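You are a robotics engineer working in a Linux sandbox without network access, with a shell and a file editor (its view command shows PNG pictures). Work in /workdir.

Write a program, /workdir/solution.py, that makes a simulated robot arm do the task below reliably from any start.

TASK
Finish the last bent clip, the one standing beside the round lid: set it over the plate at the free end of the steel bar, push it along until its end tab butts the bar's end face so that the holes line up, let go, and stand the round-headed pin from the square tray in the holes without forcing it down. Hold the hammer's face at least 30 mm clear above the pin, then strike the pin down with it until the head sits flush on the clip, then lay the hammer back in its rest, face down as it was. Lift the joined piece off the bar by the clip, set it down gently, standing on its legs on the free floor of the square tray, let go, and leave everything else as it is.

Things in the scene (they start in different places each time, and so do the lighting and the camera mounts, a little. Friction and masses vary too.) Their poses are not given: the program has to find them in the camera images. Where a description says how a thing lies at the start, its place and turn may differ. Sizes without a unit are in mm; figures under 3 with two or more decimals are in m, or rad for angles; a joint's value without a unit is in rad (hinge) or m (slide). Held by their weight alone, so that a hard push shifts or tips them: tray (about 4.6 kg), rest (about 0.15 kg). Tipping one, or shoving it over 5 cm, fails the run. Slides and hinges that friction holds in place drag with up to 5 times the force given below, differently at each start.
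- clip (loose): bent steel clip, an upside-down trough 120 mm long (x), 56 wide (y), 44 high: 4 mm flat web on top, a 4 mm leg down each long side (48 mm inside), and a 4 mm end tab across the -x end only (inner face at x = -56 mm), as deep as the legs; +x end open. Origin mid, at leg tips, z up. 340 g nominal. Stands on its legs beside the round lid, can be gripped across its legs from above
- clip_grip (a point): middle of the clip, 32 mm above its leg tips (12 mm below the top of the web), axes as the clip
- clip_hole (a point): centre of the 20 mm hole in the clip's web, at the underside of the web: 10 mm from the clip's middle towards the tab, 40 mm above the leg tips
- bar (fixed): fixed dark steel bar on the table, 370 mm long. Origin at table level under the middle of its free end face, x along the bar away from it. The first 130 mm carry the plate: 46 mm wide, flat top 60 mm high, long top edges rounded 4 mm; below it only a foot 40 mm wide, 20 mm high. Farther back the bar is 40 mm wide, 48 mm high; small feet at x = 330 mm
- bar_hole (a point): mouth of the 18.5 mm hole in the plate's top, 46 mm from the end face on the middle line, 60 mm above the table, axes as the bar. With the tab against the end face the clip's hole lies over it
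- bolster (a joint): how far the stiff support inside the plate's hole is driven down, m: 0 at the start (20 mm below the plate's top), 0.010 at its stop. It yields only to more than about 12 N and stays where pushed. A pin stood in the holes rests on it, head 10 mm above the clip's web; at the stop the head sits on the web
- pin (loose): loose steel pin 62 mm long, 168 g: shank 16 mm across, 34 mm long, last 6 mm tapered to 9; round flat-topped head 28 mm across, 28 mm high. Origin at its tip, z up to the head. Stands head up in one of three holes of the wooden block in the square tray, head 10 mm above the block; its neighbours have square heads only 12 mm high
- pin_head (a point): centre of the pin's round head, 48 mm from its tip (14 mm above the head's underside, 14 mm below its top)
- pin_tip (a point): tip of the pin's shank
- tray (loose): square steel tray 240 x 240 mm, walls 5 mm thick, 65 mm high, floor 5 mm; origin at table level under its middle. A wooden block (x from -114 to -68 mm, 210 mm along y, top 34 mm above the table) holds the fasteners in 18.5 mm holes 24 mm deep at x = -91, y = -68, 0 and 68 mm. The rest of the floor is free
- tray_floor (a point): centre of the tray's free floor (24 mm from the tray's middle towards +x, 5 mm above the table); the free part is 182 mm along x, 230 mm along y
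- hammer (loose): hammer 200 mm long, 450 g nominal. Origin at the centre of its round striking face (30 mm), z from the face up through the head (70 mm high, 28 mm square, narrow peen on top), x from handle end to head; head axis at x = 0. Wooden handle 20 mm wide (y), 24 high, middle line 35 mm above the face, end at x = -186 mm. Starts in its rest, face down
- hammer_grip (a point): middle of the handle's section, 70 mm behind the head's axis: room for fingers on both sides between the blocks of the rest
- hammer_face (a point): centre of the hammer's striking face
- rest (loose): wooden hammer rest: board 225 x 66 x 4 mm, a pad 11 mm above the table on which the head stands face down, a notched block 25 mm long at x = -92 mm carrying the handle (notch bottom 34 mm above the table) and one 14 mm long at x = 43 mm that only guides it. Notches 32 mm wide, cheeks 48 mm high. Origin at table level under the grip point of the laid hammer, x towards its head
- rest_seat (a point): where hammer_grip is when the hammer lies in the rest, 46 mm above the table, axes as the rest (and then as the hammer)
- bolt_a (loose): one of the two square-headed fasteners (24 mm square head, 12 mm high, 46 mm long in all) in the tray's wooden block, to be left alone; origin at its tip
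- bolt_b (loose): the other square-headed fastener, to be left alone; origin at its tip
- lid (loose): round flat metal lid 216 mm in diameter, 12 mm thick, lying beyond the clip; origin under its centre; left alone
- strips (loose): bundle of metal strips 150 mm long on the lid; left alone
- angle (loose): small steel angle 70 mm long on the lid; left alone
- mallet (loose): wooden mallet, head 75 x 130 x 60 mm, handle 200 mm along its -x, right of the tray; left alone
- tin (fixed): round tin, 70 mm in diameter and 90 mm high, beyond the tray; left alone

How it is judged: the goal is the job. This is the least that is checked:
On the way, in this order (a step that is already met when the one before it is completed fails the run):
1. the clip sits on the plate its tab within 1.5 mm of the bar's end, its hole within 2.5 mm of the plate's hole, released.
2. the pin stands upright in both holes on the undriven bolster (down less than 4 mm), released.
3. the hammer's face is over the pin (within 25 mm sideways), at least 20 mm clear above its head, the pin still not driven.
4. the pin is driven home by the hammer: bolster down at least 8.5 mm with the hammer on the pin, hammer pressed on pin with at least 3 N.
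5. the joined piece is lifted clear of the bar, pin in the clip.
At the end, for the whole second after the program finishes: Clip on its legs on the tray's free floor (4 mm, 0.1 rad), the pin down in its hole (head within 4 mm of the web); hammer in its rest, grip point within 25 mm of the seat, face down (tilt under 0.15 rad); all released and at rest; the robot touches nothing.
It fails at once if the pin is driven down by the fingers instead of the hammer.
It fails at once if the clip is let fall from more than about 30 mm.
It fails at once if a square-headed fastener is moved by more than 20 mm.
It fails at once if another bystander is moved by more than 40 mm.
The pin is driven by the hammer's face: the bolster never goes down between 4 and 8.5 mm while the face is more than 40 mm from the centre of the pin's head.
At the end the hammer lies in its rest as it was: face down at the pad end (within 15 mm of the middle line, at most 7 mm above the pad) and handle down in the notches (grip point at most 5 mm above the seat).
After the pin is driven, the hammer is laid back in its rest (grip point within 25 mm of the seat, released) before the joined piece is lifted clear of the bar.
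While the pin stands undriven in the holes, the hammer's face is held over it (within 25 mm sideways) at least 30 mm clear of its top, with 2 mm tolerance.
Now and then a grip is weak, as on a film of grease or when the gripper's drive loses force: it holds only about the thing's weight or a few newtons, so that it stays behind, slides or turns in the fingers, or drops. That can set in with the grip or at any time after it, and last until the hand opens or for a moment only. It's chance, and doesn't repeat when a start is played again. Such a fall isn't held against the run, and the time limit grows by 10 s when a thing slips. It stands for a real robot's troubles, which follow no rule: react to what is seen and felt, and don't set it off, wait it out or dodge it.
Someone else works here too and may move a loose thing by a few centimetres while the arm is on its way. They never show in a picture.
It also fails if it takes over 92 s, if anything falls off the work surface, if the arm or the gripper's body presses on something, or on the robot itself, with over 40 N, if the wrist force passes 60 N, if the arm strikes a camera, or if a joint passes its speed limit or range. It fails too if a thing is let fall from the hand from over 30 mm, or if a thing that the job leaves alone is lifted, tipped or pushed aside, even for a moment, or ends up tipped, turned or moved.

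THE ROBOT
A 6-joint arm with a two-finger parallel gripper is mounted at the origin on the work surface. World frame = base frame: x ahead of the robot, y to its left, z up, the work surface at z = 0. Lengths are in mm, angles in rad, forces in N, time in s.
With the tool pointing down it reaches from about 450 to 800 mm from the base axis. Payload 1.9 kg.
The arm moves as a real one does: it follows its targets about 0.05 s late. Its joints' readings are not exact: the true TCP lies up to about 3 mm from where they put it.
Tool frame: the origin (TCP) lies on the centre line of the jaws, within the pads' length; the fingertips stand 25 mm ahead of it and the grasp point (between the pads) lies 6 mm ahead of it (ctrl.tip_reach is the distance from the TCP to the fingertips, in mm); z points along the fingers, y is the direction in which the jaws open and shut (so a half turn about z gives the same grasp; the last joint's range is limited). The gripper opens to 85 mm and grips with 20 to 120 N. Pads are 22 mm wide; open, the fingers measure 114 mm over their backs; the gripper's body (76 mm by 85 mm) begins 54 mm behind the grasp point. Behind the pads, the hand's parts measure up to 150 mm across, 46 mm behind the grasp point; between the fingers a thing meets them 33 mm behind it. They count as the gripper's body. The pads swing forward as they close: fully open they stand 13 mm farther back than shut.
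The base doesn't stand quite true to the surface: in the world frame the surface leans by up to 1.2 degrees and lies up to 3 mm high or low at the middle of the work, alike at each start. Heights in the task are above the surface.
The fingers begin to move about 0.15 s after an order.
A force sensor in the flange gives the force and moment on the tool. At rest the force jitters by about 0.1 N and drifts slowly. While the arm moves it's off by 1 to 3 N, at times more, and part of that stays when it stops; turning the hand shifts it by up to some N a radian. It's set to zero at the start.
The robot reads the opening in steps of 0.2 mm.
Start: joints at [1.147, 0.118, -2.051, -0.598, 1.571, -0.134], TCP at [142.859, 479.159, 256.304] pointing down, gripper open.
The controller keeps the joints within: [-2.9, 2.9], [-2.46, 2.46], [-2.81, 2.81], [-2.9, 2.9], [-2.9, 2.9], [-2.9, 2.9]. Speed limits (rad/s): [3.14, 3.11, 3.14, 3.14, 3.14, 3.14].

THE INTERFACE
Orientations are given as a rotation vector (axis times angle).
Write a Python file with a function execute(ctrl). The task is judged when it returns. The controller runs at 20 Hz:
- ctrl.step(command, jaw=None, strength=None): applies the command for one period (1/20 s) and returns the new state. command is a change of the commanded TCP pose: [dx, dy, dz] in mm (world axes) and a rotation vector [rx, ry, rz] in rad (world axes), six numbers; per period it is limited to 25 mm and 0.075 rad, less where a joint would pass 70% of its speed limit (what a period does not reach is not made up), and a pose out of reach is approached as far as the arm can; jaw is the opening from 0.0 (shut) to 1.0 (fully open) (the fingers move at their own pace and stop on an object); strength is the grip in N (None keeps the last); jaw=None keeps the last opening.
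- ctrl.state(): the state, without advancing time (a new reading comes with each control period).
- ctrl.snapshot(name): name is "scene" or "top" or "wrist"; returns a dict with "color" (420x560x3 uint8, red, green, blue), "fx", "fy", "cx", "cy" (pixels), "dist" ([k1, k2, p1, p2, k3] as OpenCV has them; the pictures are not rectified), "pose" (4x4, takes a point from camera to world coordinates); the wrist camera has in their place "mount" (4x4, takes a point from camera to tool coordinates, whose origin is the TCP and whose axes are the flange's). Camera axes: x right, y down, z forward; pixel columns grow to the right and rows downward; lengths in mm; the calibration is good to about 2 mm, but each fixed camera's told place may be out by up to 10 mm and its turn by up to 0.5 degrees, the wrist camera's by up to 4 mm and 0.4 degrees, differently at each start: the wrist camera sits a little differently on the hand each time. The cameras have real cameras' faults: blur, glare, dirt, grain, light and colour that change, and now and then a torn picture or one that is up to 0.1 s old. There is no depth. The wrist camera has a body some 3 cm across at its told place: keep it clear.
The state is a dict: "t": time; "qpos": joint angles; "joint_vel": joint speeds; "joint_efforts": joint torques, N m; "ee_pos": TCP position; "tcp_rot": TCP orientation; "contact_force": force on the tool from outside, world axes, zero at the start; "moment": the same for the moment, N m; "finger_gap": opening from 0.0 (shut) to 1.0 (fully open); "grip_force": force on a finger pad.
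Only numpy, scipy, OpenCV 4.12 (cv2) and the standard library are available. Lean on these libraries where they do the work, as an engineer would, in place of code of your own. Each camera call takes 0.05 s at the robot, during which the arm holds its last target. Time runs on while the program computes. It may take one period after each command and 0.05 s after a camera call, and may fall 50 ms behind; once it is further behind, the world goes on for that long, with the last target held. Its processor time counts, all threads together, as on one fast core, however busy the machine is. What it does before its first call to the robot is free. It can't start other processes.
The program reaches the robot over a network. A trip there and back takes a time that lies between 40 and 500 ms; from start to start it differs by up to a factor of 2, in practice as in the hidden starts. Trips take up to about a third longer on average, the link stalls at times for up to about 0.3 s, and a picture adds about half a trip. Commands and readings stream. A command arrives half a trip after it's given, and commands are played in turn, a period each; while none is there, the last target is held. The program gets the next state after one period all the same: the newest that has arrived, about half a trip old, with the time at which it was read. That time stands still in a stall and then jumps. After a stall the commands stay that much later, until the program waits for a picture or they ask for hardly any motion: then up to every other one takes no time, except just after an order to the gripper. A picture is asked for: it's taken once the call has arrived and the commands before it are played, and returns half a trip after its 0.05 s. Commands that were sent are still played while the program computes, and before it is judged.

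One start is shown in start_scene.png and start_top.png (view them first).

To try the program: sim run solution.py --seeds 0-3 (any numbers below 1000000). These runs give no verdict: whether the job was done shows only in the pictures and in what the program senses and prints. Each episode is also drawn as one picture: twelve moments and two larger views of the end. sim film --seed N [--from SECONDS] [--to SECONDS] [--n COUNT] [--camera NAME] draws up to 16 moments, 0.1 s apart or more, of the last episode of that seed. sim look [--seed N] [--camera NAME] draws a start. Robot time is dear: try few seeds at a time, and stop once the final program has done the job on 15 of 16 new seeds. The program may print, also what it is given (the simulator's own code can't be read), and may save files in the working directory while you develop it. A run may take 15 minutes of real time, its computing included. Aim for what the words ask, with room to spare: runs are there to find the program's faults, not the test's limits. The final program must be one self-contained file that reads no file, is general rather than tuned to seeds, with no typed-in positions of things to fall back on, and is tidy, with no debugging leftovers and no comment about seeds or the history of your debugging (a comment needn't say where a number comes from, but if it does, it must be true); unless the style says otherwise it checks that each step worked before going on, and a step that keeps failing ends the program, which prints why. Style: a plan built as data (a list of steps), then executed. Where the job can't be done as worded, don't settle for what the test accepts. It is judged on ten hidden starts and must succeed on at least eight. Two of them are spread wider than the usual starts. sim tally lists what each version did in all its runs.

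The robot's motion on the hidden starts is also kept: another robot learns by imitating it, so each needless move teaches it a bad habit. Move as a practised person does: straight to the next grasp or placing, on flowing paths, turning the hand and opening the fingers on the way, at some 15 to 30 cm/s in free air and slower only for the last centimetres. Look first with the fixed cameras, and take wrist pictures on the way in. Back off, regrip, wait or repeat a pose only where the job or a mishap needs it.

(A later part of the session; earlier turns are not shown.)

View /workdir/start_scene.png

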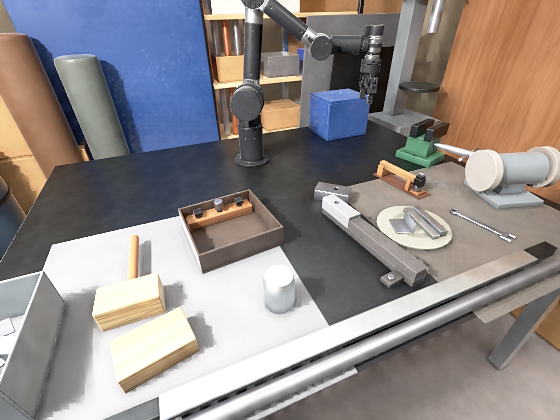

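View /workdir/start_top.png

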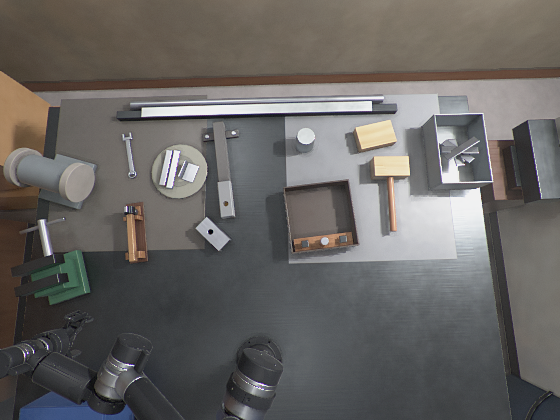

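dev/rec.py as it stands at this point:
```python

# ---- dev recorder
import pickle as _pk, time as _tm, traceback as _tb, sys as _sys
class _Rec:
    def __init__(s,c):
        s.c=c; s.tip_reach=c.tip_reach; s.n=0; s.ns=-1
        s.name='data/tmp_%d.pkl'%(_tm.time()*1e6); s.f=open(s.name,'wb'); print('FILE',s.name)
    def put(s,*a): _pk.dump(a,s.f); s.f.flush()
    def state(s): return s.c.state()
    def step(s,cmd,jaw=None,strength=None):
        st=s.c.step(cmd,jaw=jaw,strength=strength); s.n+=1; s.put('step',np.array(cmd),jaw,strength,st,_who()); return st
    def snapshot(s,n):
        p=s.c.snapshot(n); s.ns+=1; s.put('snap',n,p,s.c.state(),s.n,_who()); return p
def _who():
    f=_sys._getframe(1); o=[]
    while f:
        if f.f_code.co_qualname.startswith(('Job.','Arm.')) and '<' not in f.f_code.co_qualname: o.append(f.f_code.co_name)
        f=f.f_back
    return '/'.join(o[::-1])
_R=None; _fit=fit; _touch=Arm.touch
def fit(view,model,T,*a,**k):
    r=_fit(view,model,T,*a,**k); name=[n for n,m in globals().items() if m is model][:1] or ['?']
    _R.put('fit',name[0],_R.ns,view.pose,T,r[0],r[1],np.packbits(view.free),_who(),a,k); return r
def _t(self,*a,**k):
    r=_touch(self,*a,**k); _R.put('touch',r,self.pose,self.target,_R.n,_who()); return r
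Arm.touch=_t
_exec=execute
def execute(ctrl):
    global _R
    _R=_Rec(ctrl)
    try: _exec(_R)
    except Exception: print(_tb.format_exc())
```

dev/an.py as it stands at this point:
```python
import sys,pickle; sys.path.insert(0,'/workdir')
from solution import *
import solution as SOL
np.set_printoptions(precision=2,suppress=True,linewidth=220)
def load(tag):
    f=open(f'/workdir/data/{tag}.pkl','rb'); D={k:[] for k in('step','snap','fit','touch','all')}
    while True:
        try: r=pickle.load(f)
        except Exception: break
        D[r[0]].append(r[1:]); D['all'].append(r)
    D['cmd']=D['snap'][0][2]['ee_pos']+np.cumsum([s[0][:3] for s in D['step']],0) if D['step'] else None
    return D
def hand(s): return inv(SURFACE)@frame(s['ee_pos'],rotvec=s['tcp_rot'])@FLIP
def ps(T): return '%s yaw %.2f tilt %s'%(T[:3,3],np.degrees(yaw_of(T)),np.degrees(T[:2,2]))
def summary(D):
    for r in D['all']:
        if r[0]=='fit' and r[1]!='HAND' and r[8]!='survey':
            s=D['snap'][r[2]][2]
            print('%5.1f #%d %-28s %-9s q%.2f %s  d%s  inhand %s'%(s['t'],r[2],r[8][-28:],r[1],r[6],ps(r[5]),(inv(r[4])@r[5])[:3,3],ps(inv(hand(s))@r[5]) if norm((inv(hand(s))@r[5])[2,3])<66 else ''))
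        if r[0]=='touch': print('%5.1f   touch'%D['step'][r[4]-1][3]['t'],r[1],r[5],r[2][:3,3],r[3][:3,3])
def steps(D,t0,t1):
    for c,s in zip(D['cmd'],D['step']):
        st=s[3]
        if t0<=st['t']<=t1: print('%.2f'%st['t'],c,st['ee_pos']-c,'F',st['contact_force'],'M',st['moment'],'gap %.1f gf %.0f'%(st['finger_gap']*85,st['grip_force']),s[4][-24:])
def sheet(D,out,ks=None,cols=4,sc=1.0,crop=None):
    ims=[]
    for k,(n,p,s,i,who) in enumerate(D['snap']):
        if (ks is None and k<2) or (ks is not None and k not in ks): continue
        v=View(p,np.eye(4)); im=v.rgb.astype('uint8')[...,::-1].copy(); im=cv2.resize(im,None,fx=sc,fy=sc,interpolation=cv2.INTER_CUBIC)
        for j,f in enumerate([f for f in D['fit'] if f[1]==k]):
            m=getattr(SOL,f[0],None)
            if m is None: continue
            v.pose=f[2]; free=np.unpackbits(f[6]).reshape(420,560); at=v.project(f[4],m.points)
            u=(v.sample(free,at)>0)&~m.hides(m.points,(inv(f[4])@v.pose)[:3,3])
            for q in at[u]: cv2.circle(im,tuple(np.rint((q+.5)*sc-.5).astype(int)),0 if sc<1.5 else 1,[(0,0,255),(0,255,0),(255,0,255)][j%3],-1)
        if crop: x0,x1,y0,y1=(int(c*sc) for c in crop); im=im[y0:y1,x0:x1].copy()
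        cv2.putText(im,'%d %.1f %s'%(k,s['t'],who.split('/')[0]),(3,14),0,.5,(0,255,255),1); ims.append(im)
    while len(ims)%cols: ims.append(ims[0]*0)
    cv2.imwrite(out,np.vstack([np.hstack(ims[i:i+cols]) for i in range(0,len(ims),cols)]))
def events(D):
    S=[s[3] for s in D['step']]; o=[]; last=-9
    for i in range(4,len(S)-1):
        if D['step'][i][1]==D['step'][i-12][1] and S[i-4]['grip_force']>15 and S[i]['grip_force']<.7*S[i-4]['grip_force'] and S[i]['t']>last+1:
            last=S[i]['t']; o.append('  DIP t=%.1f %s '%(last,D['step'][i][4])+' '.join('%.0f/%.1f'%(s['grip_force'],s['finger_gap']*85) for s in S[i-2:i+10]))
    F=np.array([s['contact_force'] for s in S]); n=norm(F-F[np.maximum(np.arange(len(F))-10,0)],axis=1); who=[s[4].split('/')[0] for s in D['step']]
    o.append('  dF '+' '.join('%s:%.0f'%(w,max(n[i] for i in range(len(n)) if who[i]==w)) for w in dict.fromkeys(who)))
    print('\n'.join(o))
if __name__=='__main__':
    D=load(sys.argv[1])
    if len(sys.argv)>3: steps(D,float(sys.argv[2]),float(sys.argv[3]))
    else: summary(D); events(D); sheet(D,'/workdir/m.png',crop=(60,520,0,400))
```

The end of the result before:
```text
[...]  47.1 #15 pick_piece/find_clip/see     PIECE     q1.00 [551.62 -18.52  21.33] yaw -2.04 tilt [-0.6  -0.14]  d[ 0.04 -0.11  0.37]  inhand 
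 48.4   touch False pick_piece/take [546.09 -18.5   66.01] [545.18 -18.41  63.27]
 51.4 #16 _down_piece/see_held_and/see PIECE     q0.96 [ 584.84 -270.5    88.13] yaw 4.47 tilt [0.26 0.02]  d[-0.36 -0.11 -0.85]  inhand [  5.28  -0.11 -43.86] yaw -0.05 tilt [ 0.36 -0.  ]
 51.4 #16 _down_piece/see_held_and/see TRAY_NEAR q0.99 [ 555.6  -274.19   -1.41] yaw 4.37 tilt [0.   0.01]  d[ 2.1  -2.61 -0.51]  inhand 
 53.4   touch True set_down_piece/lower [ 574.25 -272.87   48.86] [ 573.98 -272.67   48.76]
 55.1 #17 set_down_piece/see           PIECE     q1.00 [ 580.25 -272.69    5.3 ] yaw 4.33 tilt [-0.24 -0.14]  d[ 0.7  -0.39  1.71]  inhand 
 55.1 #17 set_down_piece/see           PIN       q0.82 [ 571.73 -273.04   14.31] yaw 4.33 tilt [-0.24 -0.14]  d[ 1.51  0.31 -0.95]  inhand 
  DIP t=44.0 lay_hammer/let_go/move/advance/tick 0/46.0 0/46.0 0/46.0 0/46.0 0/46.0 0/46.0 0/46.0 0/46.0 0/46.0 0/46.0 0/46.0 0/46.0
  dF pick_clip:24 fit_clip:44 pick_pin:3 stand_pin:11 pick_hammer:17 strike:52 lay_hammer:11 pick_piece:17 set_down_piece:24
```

```bash
cd /workdir; python3 - <<'E'
s=open('dev/rec.py').read()
s=s.replace("    _R.put('fit',","    if not _mute: _R.put('fit',").replace(",a,k); return r",",a,k)\n    return r",1).replace("_R=None;","_R=None; _mute=False;")
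s=s.replace("def _t(self","""_lih=locate_in_hand
def locate_in_hand(view,model,hand,held,*a):
    global _mute
    _mute=True; r=_lih(view,model,hand,held,*a); _mute=False
    _R.put('fit',[n for n,m in globals().items() if m is model][0],_R.ns,view.pose,hand@held,hand@r[0],r[1],np.packbits(view.free),_who(),'inhand',a); return r
def _t(self""")
open('dev/rec.py','w').write(s)
E
python3 -c "
exec(open('dev/an.py').read().split('if __name__')[0])
o=[]
for s,ks in ((4,[2,3]),(6,[2,3]),(5,[3,4]),(6,[7,13])):
  D=load('b_%d'%s); D['fit']=[f for j,f in enumerate(D['fit']) if j==0 or D['fit'][j-1][:2]!=f[:2]]; sheet(D,'m.png',ks,2,1.2,(80,480,0,400)); o.append(cv2.imread('m.png'))
cv2.imwrite('m.png',np.vstack([np.hstack(o[:2]),np.hstack(o[2:])]))
for s in (4,6):
  D=load('b_%d'%s); print([(round(x[3]['finger_gap']*85,1),round(x[3]['grip_force']),round(x[3]['qpos'][5],2)) for x in D['step'] if 'pick_clip/take/grip' in x[4]][-4:])
steps(load('b_6'),37.6,38.3); print(); steps(load('b_6'),10.4,11.3); print(); steps(load('b_6'),47.9,48.9)
" | cut -c1-140
```

View /workdir/m.png

```text
[(64.5, 0, np.float64(-2.83)), (58.8, 40, np.float64(-2.83)), (58.8, 40, np.float64(-2.83)), (58.8, 40, np.float64(-2.83))]
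[(63.2, 0, np.float64(2.83)), (58.5, 25, np.float64(2.83)), (58.0, 41, np.float64(2.83)), (58.0, 41, np.float64(2.83))]
37.62 [508.48  22.51 182.05] [-0.28  0.55  5.4 ] F [  0.27 -11.07  -3.74] M [-0.24  0.06  0.39] gap 18.3 gf 117 strike/blow/advance/tick
37.67 [508.52  22.65 172.05] [-0.2   0.4  15.01] F [ -1.24 -10.37  -2.78] M [-0.21  0.19  0.38] gap 18.3 gf 117 strike/blow/advance/tick
37.71 [508.58  22.86 157.49] [ 0.85  0.09 28.11] F [ -0.87 -11.24  -1.94] M [-0.24  0.15  0.39] gap 18.3 gf 117 strike/blow/advance/tick
37.77 [508.64  23.07 142.92] [ 3.33 -0.33 36.65] F [  0.79 -10.79  -0.47] M [-0.25  0.01  0.4 ] gap 18.3 gf 117 strike/blow/advance/tick
37.83 [508.68  23.21 133.35] [ 4.47 -0.59 31.76] F [  2.58 -10.03  -1.52] M [-0.22 -0.06  0.36] gap 18.3 gf 117 strike/blow/advance/tick
37.88 [508.7   23.28 128.79] [ 3.13 -0.56 19.41] F [  1.4  -10.75  -4.61] M [-0.23  0.04  0.38] gap 18.3 gf 117 strike/blow/advance/tick
37.92 [508.7   23.28 128.79] [ 1.7  -0.41  7.51] F [ 0.75 -7.85 11.46] M [-0.24 -0.56  0.48] gap 18.3 gf 120 strike/blow/advance/tick
37.97 [508.7   23.28 128.79] [ 2.59 -0.49  1.34] F [-7.96 -5.01 46.75] M [-1.04  0.26  0.27] gap 18.3 gf 126 strike/blow/advance/tick
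38.02 [508.7   23.28 128.79] [ 4.03 -0.98  1.8 ] F [-3.28 -9.85 29.24] M [-1.22  0.14  0.24] gap 18.3 gf 123 strike/blow/advance/tick
38.07 [508.7   23.28 128.79] [ 4.03 -1.07  2.25] F [  0.39 -13.01  14.  ] M [-1.27 -0.21  0.29] gap 18.3 gf 120 strike/blow/advance/tick
38.12 [508.7   23.28 128.79] [ 3.86 -1.03  2.32] F [  1.52 -11.97  11.33] M [-1.07 -0.51  0.36] gap 18.3 gf 120 strike/blow/advance/tick
38.17 [508.7   23.28 128.79] [ 3.84 -1.02  2.34] F [  2.52 -11.95  10.22] M [-1.04 -0.54  0.37] gap 18.3 gf 120 strike/blow/advance/tick
38.22 [508.69  23.28 129.35] [ 3.85 -1.03  1.79] F [  2.06 -12.18  10.77] M [-1.05 -0.53  0.36] gap 18.3 gf 120 strike/move/advance/tick
38.26 [508.69  23.27 130.99] [ 3.85 -1.01  0.14] F [  2.27 -12.24  10.45] M [-1.04 -0.55  0.36] gap 18.3 gf 120 strike/move/advance/tick

10.42 [539.05 -18.19 100.53] [-0.17  1.06  8.13] F [ 1.81 -6.93 -3.93] M [-0.27 -0.04  0.22] gap 58.0 gf 41 lower/touch/advance/tick
10.47 [539.06 -18.18  97.73] [ 0.25 -0.16  7.92] F [ 3.56 -6.06 -3.6 ] M [-0.24 -0.1   0.22] gap 58.0 gf 41 lower/touch/advance/tick
10.48 [539.08 -18.17  94.93] [ 0.33 -0.23 10.29] F [ 3.52 -5.73 -3.43] M [-0.26 -0.1   0.24] gap 58.0 gf 41 lower/touch/advance/tick
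10.48 [539.09 -18.15  92.07] [ 0.31 -0.24 13.14] F [ 3.52 -5.73 -3.43] M [-0.26 -0.1   0.24] gap 58.0 gf 41 lower/touch/advance/tick
10.62 [539.11 -18.14  89.11] [ 1.1  -0.43  9.  ] F [ 3.12 -5.87 -4.53] M [-0.19 -0.08  0.22] gap 58.0 gf 41 lower/touch/advance/tick
10.68 [539.12 -18.13  85.99] [ 0.88 -0.41 11.61] F [ 2.2  -6.32 -3.2 ] M [-0.2  -0.03  0.21] gap 58.0 gf 41 lower/touch/advance/tick
10.73 [539.14 -18.12  82.68] [ 1.51 -0.53 14.27] F [ 2.71 -6.22 -2.7 ] M [-0.21 -0.08  0.19] gap 58.0 gf 41 lower/touch/advance/tick
10.78 [539.15 -18.1   79.16] [ 1.71 -0.6  15.9 ] F [ 1.78 -6.99 -1.25] M [-0.2   0.01  0.22] gap 58.0 gf 42 lower/touch/advance/tick
10.82 [539.17 -18.09  75.45] [ 3.   -0.95 18.25] F [ -4.05 -10.02  37.66] M [-0.72  1.03  0.47] gap 58.0 gf 42 lower/touch/advance/tick
10.88 [539.08 -18.16  93.56] [ 4.86 -1.36 -0.98] F [ 1.22 -9.51 15.3 ] M [-0.35 -0.2   0.03] gap 57.6 gf 37 it_clip/lower/touch/tick
10.93 [539.08 -18.16  93.54] [ 5.24 -1.12 -3.82] F [ 7.98 -4.65 11.3 ] M [ 0.06 -0.71  0.76] gap 55.8 gf 40 lower/touch/advance/tick
10.97 [539.08 -18.16  93.51] [ 4.58 -0.48 -7.77] F [4.35 6.47 5.64] M [ 2.4  -0.63  0.54] gap 55.5 gf 41 lower/touch/advance/tick
11.03 [539.08 -18.16  93.43] [  2.15   0.06 -13.67] F [  3.08   0.51 -10.09] M [ 1.04 -0.33  0.61] gap 55.3 gf 43 lower/touch/advance/tick
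11.07 [539.08 -18.16  93.31] [ -1.87   0.4  -11.53] F [ 0.7 -7.9 -9. ] M [-0.54  0.13  0.49] gap 55.3 gf 44 lower/touch/advance/tick
11.13 [539.08 -18.16  93.13] [-0.86  0.02 -1.94] F [ 4.41 -7.34  0.75] M [-0.26 -0.29  0.24] gap 55.3 gf 45 lower/touch/advance/tick
11.18 [539.09 -18.16  92.91] [-0.02 -0.09  1.08] F [ 3.72 -6.86 -1.58] M [-0.22 -0.14  0.23] gap 55.3 gf 45 lower/touch/advance/tick
11.22 [539.09 -18.16  92.64] [-0.04 -0.1   1.38] F [ 3.27 -6.48 -4.61] M [-0.21 -0.09  0.25] gap 55.3 gf 45 lower/touch/advance/tick
11.28 [539.09 -18.16  92.36] [-0.05 -0.1   1.59] F [ 3.61 -6.35 -3.86] M [-0.22 -0.14  0.25] gap 55.3 gf 45 lower/touch/advance/tick

47.92 [544.79 -18.7   69.61] [ 0.86 -0.99  7.78] F [ 3.29 -6.79  1.27] M [-0.27 -0.06  0.25] gap 75.9 gf 0 /take/touch/advance/tick
47.93 [544.81 -18.69  67.79] [ 0.77 -1.    8.14] F [ 3.48 -6.97  0.35] M [-0.27 -0.07  0.25] gap 75.9 gf 0 /take/touch/advance/tick
47.93 [544.83 -18.68  66.75] [ 0.75 -1.    9.18] F [ 3.48 -6.97  0.35] M [-0.27 -0.07  0.25] gap 75.9 gf 0 /take/touch/advance/tick
47.93 [544.84 -18.68  66.27] [ 0.74 -1.01  9.66] F [ 3.48 -6.97  0.35] M [-0.27 -0.07  0.25] gap 75.9 gf 0 /take/touch/advance/tick
47.93 [544.84 -18.68  66.27] [ 0.74 -1.01  9.66] F [ 3.48 -6.97  0.35] M [-0.27 -0.07  0.25] gap 75.9 gf 0 ck_piece/take/touch/tick
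47.93 [544.84 -18.68  66.27] [ 0.74 -1.01  9.66] F [ 3.48 -6.97  0.35] M [-0.27 -0.07  0.25] gap 75.9 gf 0 ck_piece/take/touch/tick
48.22 [544.84 -18.68  66.27] [-0.45 -0.27  1.86] F [ 3.02 -5.83  0.64] M [-0.2  -0.06  0.22] gap 75.9 gf 0 ck_piece/take/touch/tick
48.27 [544.84 -18.67  66.14] [-0.11 -0.15  2.44] F [ 2.74 -6.16  0.6 ] M [-0.2  -0.05  0.23] gap 75.9 gf 0 /take/touch/advance/tick
48.32 [544.84 -18.67  66.14] [ 0.68 -0.13  3.02] F [ 2.61 -5.84  0.83] M [-0.21 -0.07  0.21] gap 75.9 gf 0 /take/touch/advance/tick
48.36 [544.84 -18.67  66.14] [ 0.92 -0.09  2.78] F [ 3.09 -5.52  0.75] M [-0.18 -0.07  0.21] gap 75.9 gf 0 /take/touch/advance/tick
48.42 [544.84 -18.67  66.14] [0.71 0.03 1.95] F [ 3.14 -5.36  0.26] M [-0.19 -0.06  0.21] gap 75.9 gf 0 ick_piece/take/grip/tick
48.47 [544.84 -18.67  66.14] [0.64 0.08 1.72] F [ 3.12 -5.56  0.64] M [-0.2  -0.06  0.2 ] gap 75.9 gf 0 ick_piece/take/grip/tick
48.52 [544.84 -18.67  66.14] [0.57 0.11 1.51] F [ 2.57 -5.29  0.54] M [-0.19 -0.07  0.19] gap 75.9 gf 0 ick_piece/take/grip/tick
48.57 [544.84 -18.67  66.14] [0.52 0.15 1.4 ] F [ 2.8  -5.36  0.8 ] M [-0.18 -0.06  0.2 ] gap 75.9 gf 0 ick_piece/take/grip/tick
48.61 [544.84 -18.67  66.14] [0.39 0.17 1.24] F [ 2.65 -4.91  0.17] M [-0.18 -0.04  0.19] gap 75.9 gf 0 ick_piece/take/grip/tick
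48.67 [544.84 -18.67  66.14] [0.22 0.21 1.01] F [ 2.38 -5.67  0.14] M [-0.19 -0.05  0.2 ] gap 74.5 gf 0 ick_piece/take/grip/tick
48.72 [544.84 -18.67  66.14] [0.2  0.21 0.95] F [ 2.67 -5.41  0.32] M [-0.19 -0.06  0.2 ] gap 68.0 gf 0 ick_piece/take/grip/tick
48.77 [544.84 -18.67  66.14] [0.18 0.21 0.86] F [ 2.67 -5.68  0.31] M [-0.2  -0.05  0.19] gap 61.0 gf 0 ick_piece/take/grip/tick
48.82 [544.84 -18.67  66.14] [0.26 0.24 1.04] F [-8.87 -4.88  5.48] M [0.02 2.14 0.48] gap 55.0 gf 43 ick_piece/take/grip/tick
48.87 [544.84 -18.67  66.14] [0.27 0.24 1.04] F [-6.18 -5.47 15.  ] M [0.03 1.57 0.48] gap 55.0 gf 45 ick_piece/take/grip/tick
```

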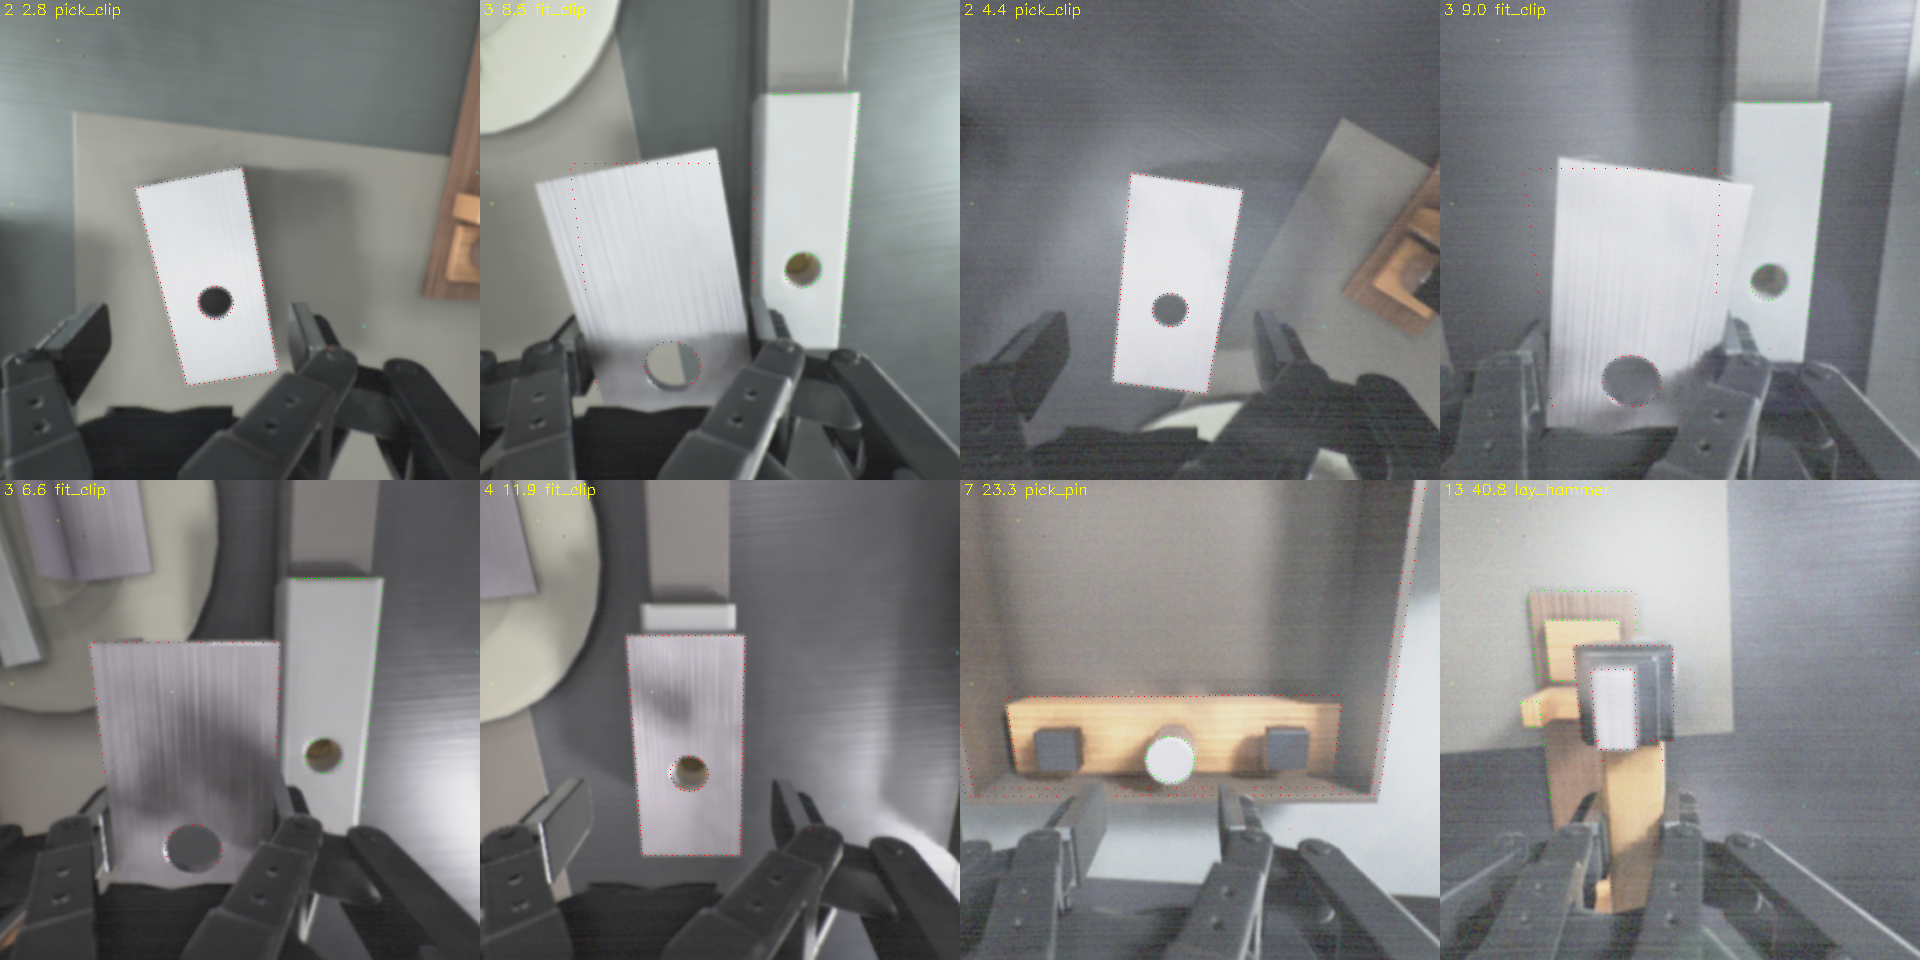

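```bash
cd /workdir; python3 -c "
exec(open('dev/an.py').read().split('if __name__')[0])
D=load('b_5'); D['all']=[f for j,f in enumerate(D['all']) if f[0]!='fit' or D['all'][j-1][:3]!=f[:3]]; summary(D); steps(D,9.2,11.0)
D=load('b_4'); print([round(x[3]['finger_gap']*85,1) for x in D['step'][80::10]])
" | cut -c1-190
```

```text
  3.0 #2 pick_clip/find_clip/see      CLIP      q0.94 [440.06 190.64   0.82] yaw 41.08 tilt [-0. -0.]  d[-0.28 -1.08  0.82]  inhand 
  4.1   touch False pick_clip/take [436.64 187.67  30.58] [437.05 188.01  30.82]
  6.6 #3 fit_clip/see_held_and/see    CLIP      q0.90 [538.31 145.41  79.8 ] yaw -3.74 tilt [-0.29  0.  ]  d[ 0.47 -0.11 -0.77]  inhand [  4.18  -0.11 -31.01] yaw -0.00 tilt [-0.23 -0.01]
  6.6 #3 fit_clip/see_held_and/see    PLATE     q1.00 [489.2   89.07  -0.37] yaw -3.54 tilt [ 0.01 -0.01]  d[-1.13  0.01 -0.37]  inhand 
  9.0   touch True fit_clip/lower [534.26  86.67  50.74] [534.08  86.4   50.67]
 10.4   touch True fit_clip [541.36  86.85  51.  ] [541.39  85.94  51.17]
 11.9 #4 fit_clip/see                 CLIP      q0.96 [545.79  86.32  20.64] yaw -3.53 tilt [-0.22 -0.1 ]  d[0.65 0.76 1.02]  inhand 
 14.0 #5 pick_pin/see                 TRAY_NEAR q0.96 [ 543.84 -227.44   -0.6 ] yaw -2.79 tilt [-0.02  0.03]  d[-2.07  0.71 -0.6 ]  inhand 
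 14.0 #5 pick_pin/see                 PIN_TOP   q0.97 [ 449.47 -291.28    9.43] yaw -2.79 tilt [-0.02  0.03]  d[-0.15 -0.36  0.03]  inhand 
 15.1   touch False pick_pin/take [ 449.4  -291.86   64.76] [ 449.45 -291.25   64.43]
 18.5 #6 stand_pin/see                HELD_PIN  q0.83 [535.03  87.46  85.83] yaw -3.46 tilt [ 0.4  -0.07]  d[ 0.   -0.06 -2.54]  inhand [ -0.2   -0.06 -57.79] yaw 0.00 tilt [0.46 0.  ]
 20.8   touch True stand_pin/lower [535.55  86.95  97.42] [535.19  86.64  97.35]
 22.1 #7 stand_pin/see                PIN       q0.73 [536.02  86.29  39.41] yaw -3.54 tilt [ 0.01 -0.01]  d[ 0.59 -0.24 -0.21]  inhand 
 23.8 #8 ammer/see_hammer_in_rest/see HAMMER    q0.93 [535.55 345.58  10.7 ] yaw 0.28 tilt [-0. -0.]  d[-0.15 -2.2  -0.3 ]  inhand 
 23.8 #8 ammer/see_hammer_in_rest/see REST      q0.86 [465.24 345.74  -0.27] yaw 0.21 tilt [ 0.04 -0.02]  d[-0.28 -1.52 -0.27]  inhand 
 25.1   touch False pick_hammer/take [483.03 345.57  48.82] [483.25 345.32  48.7 ]
 27.9 #9 strike/see                   HAMMER    q0.84 [536.41  85.53 145.46] yaw -40.97 tilt [-0.78  0.61]  d[ 1.36 -0.23 -1.59]  inhand [ 53.44  -0.23 -40.06] yaw -0.09 tilt [-0.87  0.02]
 29.3 #10 strike/see                   HAMMER    q0.89 [534.66  86.49 114.13] yaw -40.94 tilt [-0.29  0.32]  d[0.08 0.09 0.11]  inhand [ 53.51  -0.14 -39.95] yaw -0.09 tilt [-1.28  0.04]
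 30.9 #11 lay_hammer/see_held_and/see  HAMMER    q0.75 [537.06 300.57  82.1 ] yaw 0.07 tilt [-1.51 -0.06]  d[ 1.46 -0.25  0.65]  inhand [ 54.96  -0.4  -39.27] yaw -0.20 tilt [-2.81 -0.  ]
 30.9 #11 lay_hammer/see_held_and/see  REST      q0.79 [465.18 345.48  -0.31] yaw 0.15 tilt [ 0.04 -0.02]  d[-0.06 -0.26 -0.04]  inhand 
 33.7   touch True lay_hammer/lower [482.55 346.25  50.71] [482.25 345.72  50.64]
 35.2 #12 ammer/see_hammer_in_rest/see HAMMER    q0.86 [534.55 346.19  10.4 ] yaw 0.46 tilt [ 0.04 -0.02]  d[-0.63 -1.97 -0.24]  inhand 
 35.2 #12 ammer/see_hammer_in_rest/see REST      q0.89 [465.41 345.87  -0.63] yaw 0.20 tilt [ 0.06 -0.04]  d[ 0.23  0.39 -0.31]  inhand 
 36.8 #13 pick_piece/find_clip/see     PIECE     q1.00 [545.43  86.39  20.66] yaw -3.50 tilt [-0.24 -0.11]  d[2.14 0.04 0.02]  inhand 
 38.0   touch False pick_piece/take [539.72  86.59  67.14] [539.27  86.67  62.63]
 41.3 #14 _down_piece/see_held_and/see PIECE     q0.80 [ 567.8  -228.34   88.75] yaw -2.80 tilt [0.21 0.1 ]  d[ 0.04 -0.08 -0.65]  inhand [  5.53  -0.08 -43.72] yaw -0.04 tilt [ 0.28 -0.  ]
 41.3 #14 _down_piece/see_held_and/see TRAY_NEAR q0.94 [ 543.79 -227.47   -1.33] yaw -2.86 tilt [0.03 0.03]  d[-0.05 -0.03 -0.72]  inhand 
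 43.2   touch True set_down_piece/lower [ 562.5  -228.36   48.08] [ 562.05 -228.28   48.  ]
 44.5 #15 set_down_piece/see           PIECE     q1.00 [ 568.3  -229.09    5.27] yaw -2.79 tilt [ 0.03 -0.05]  d[ 0.57 -0.4   1.61]  inhand 
 44.5 #15 set_down_piece/see           PIN       q0.78 [ 559.35 -229.49   13.79] yaw -2.79 tilt [ 0.03 -0.05]  d[ 1.07 -0.82 -1.48]  inhand 
9.22 [534.61  86.13  54.13] [-0.38  0.4  -0.11] F [ 4.56 -1.93  5.79] M [-0.   -0.33 -0.14] gap 55.3 gf 45 _clip/touch/advance/tick
9.27 [535.19  86.09  54.22] [-0.83  0.43 -0.2 ] F [ 3.25 -1.97  8.72] M [ 0.04 -0.12 -0.11] gap 55.3 gf 46 _clip/touch/advance/tick
9.28 [535.91  86.05  54.3 ] [-1.45  0.48 -0.28] F [ 3.24 -2.22  6.95] M [ 0.03 -0.16 -0.13] gap 55.3 gf 46 _clip/touch/advance/tick
9.28 [536.69  86.    54.37] [-2.23  0.53 -0.34] F [ 3.24 -2.22  6.95] M [ 0.03 -0.16 -0.13] gap 55.3 gf 46 _clip/touch/advance/tick
9.28 [537.44  85.95  54.41] [-2.99  0.58 -0.39] F [ 3.24 -2.22  6.95] M [ 0.03 -0.16 -0.13] gap 55.3 gf 46 _clip/touch/advance/tick
9.47 [537.44  85.95  54.41] [-2.19  0.59 -0.39] F [ 2.95 -2.58  7.19] M [-0.02 -0.3  -0.11] gap 55.3 gf 45 fit_clip/touch/tick
9.53 [538.12  85.91  54.44] [-2.65  0.66 -0.4 ] F [ 3.29 -2.65  5.36] M [-0.06 -0.38 -0.11] gap 55.3 gf 45 _clip/touch/advance/tick
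9.57 [538.67  85.88  54.44] [-2.78  0.69 -0.37] F [ 3.78 -2.36  2.86] M [-0.1  -0.45 -0.11] gap 55.3 gf 45 _clip/touch/advance/tick
9.62 [539.1   85.85  54.44] [-2.43  0.76 -0.25] F [ 4.78 -2.01  0.52] M [-0.08 -0.41 -0.14] gap 55.3 gf 45 _clip/touch/advance/tick
9.68 [539.45  85.83  54.44] [-2.1   0.79 -0.11] F [ 5.01 -1.7  -1.87] M [-0.1  -0.35 -0.14] gap 55.3 gf 45 _clip/touch/advance/tick
9.72 [539.75  85.81  54.44] [-1.85  0.83  0.03] F [ 5.54 -1.72 -3.27] M [-0.1  -0.31 -0.15] gap 55.3 gf 44 _clip/touch/advance/tick
9.77 [540.05  85.79  54.45] [-1.69  0.87  0.2 ] F [ 5.22 -2.28 -2.91] M [-0.12 -0.31 -0.14] gap 55.3 gf 44 _clip/touch/advance/tick
9.82 [540.35  85.77  54.45] [-1.42  0.91  0.5 ] F [ 4.94 -1.67 -3.35] M [-0.09 -0.31 -0.15] gap 55.3 gf 44 _clip/touch/advance/tick
9.87 [540.65  85.75  54.45] [-1.25  0.94  0.71] F [ 4.85 -2.12 -2.85] M [-0.2  -0.29 -0.12] gap 55.3 gf 44 _clip/touch/advance/tick
9.92 [540.95  85.73  54.45] [-1.16  0.94  0.88] F [ 4.77 -3.09 -3.41] M [-0.34 -0.28 -0.1 ] gap 55.3 gf 44 _clip/touch/advance/tick
9.97 [541.25  85.72  54.45] [-1.12  0.95  1.03] F [ 4.6  -4.65 -3.93] M [-0.53 -0.24 -0.15] gap 55.3 gf 44 _clip/touch/advance/tick
10.02 [541.55  85.7   54.45] [-1.07  0.96  1.17] F [ 4.53 -5.71 -3.78] M [-0.74 -0.2  -0.15] gap 55.3 gf 44 _clip/touch/advance/tick
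10.07 [541.85  85.68  54.45] [-1.03  0.97  1.3 ] F [ 4.26 -6.79 -3.4 ] M [-0.95 -0.14 -0.13] gap 55.3 gf 44 _clip/touch/advance/tick
10.12 [542.15  85.66  54.46] [-1.1   0.97  1.16] F [-0.11 -7.97 -2.24] M [-1.18  0.6  -0.13] gap 55.3 gf 45 _clip/touch/advance/tick
10.18 [542.45  85.64  54.46] [-1.43  0.98  0.82] F [-0.91 -8.06 -1.71] M [-1.16  0.75 -0.14] gap 55.3 gf 45 _clip/touch/advance/tick
10.22 [542.75  85.62  54.46] [-1.71  1.03  0.61] F [-1.51 -8.04 -1.47] M [-1.15  0.87 -0.14] gap 55.3 gf 45 _clip/touch/advance/tick
10.28 [543.05  85.6   54.46] [-2.01  1.03  0.29] F [-3.85 -7.87 -1.73] M [-1.15  1.22 -0.22] gap 55.3 gf 45 _clip/touch/advance/tick
10.31 [543.34  85.59  54.46] [-2.29  1.04  0.14] F [-4.66 -8.18 -0.9 ] M [-1.17  1.39 -0.23] gap 55.3 gf 45 _clip/touch/advance/tick
10.38 [543.6   85.57  54.46] [-2.52  1.08 -0.09] F [-11.63  -8.98   4.27] M [-1.25  2.38 -0.2 ] gap 55.3 gf 45 _clip/touch/advance/tick
10.43 [541.13  85.72  54.45] [-0.03  0.92 -0.15] F [-15.96  -9.01   7.52] M [-1.3   3.03 -0.16] gap 55.3 gf 46 fit_clip/touch/tick
10.47 [541.13  85.72  54.45] [-0.02  0.92 -0.18] F [-19.47  -9.26  10.16] M [-1.33  3.52 -0.16] gap 55.3 gf 46 clip/let_go/release/tick
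10.53 [541.13  85.72  54.45] [-0.01  0.92 -0.25] F [-24.02  -9.3   13.74] M [-1.27  4.14 -0.15] gap 55.3 gf 46 clip/let_go/release/tick
10.57 [541.13  85.72  54.45] [-0.04  0.92 -0.25] F [-15.24  -7.81  12.22] M [-1.08  2.64 -0.14] gap 55.3 gf 46 clip/let_go/release/tick
10.62 [541.13  85.72  54.45] [-0.07  0.9  -0.22] F [-4.3  -6.84 -0.46] M [-0.93  0.85 -0.15] gap 55.3 gf 45 clip/let_go/release/tick
10.68 [541.13  85.72  54.45] [-0.06  0.91 -0.19] F [-4.09 -7.14 -0.72] M [-0.92  0.78 -0.15] gap 55.3 gf 45 clip/let_go/release/tick
10.72 [541.13  85.72  54.45] [ 0.06  1.03 -0.06] F [ 6.32 -1.82  0.51] M [-0.12 -0.39 -0.15] gap 57.6 gf 0 clip/let_go/release/tick
10.78 [541.13  85.72  54.45] [0.29 1.04 0.19] F [ 5.23 -2.06  0.7 ] M [-0.1  -0.3  -0.13] gap 64.7 gf 0 clip/let_go/release/tick
10.82 [541.13  85.72  54.76] [0.45 1.03 0.05] F [ 5.12 -1.87  0.46] M [-0.1  -0.32 -0.14] gap 70.5 gf 0 let_go/move/advance/tick
10.88 [541.13  85.72  55.7 ] [ 0.67  1.04 -0.66] F [ 4.97 -1.79  0.38] M [-0.11 -0.3  -0.13] gap 75.8 gf 0 let_go/move/advance/tick
10.92 [541.12  85.71  57.58] [ 0.8   1.05 -2.4 ] F [ 4.88 -1.94  0.69] M [-0.12 -0.29 -0.14] gap 75.9 gf 0 let_go/move/advance/tick
10.97 [541.12  85.7   60.7 ] [ 0.84  1.07 -5.48] F [ 5.18 -2.04  0.27] M [-0.12 -0.3  -0.13] gap 75.9 gf 0 let_go/move/advance/tick
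[58.8, 58.8, 58.8, 58.8, 58.8, 58.8, 58.8, 58.8, 58.8, 58.8, 58.8, 58.8]
```

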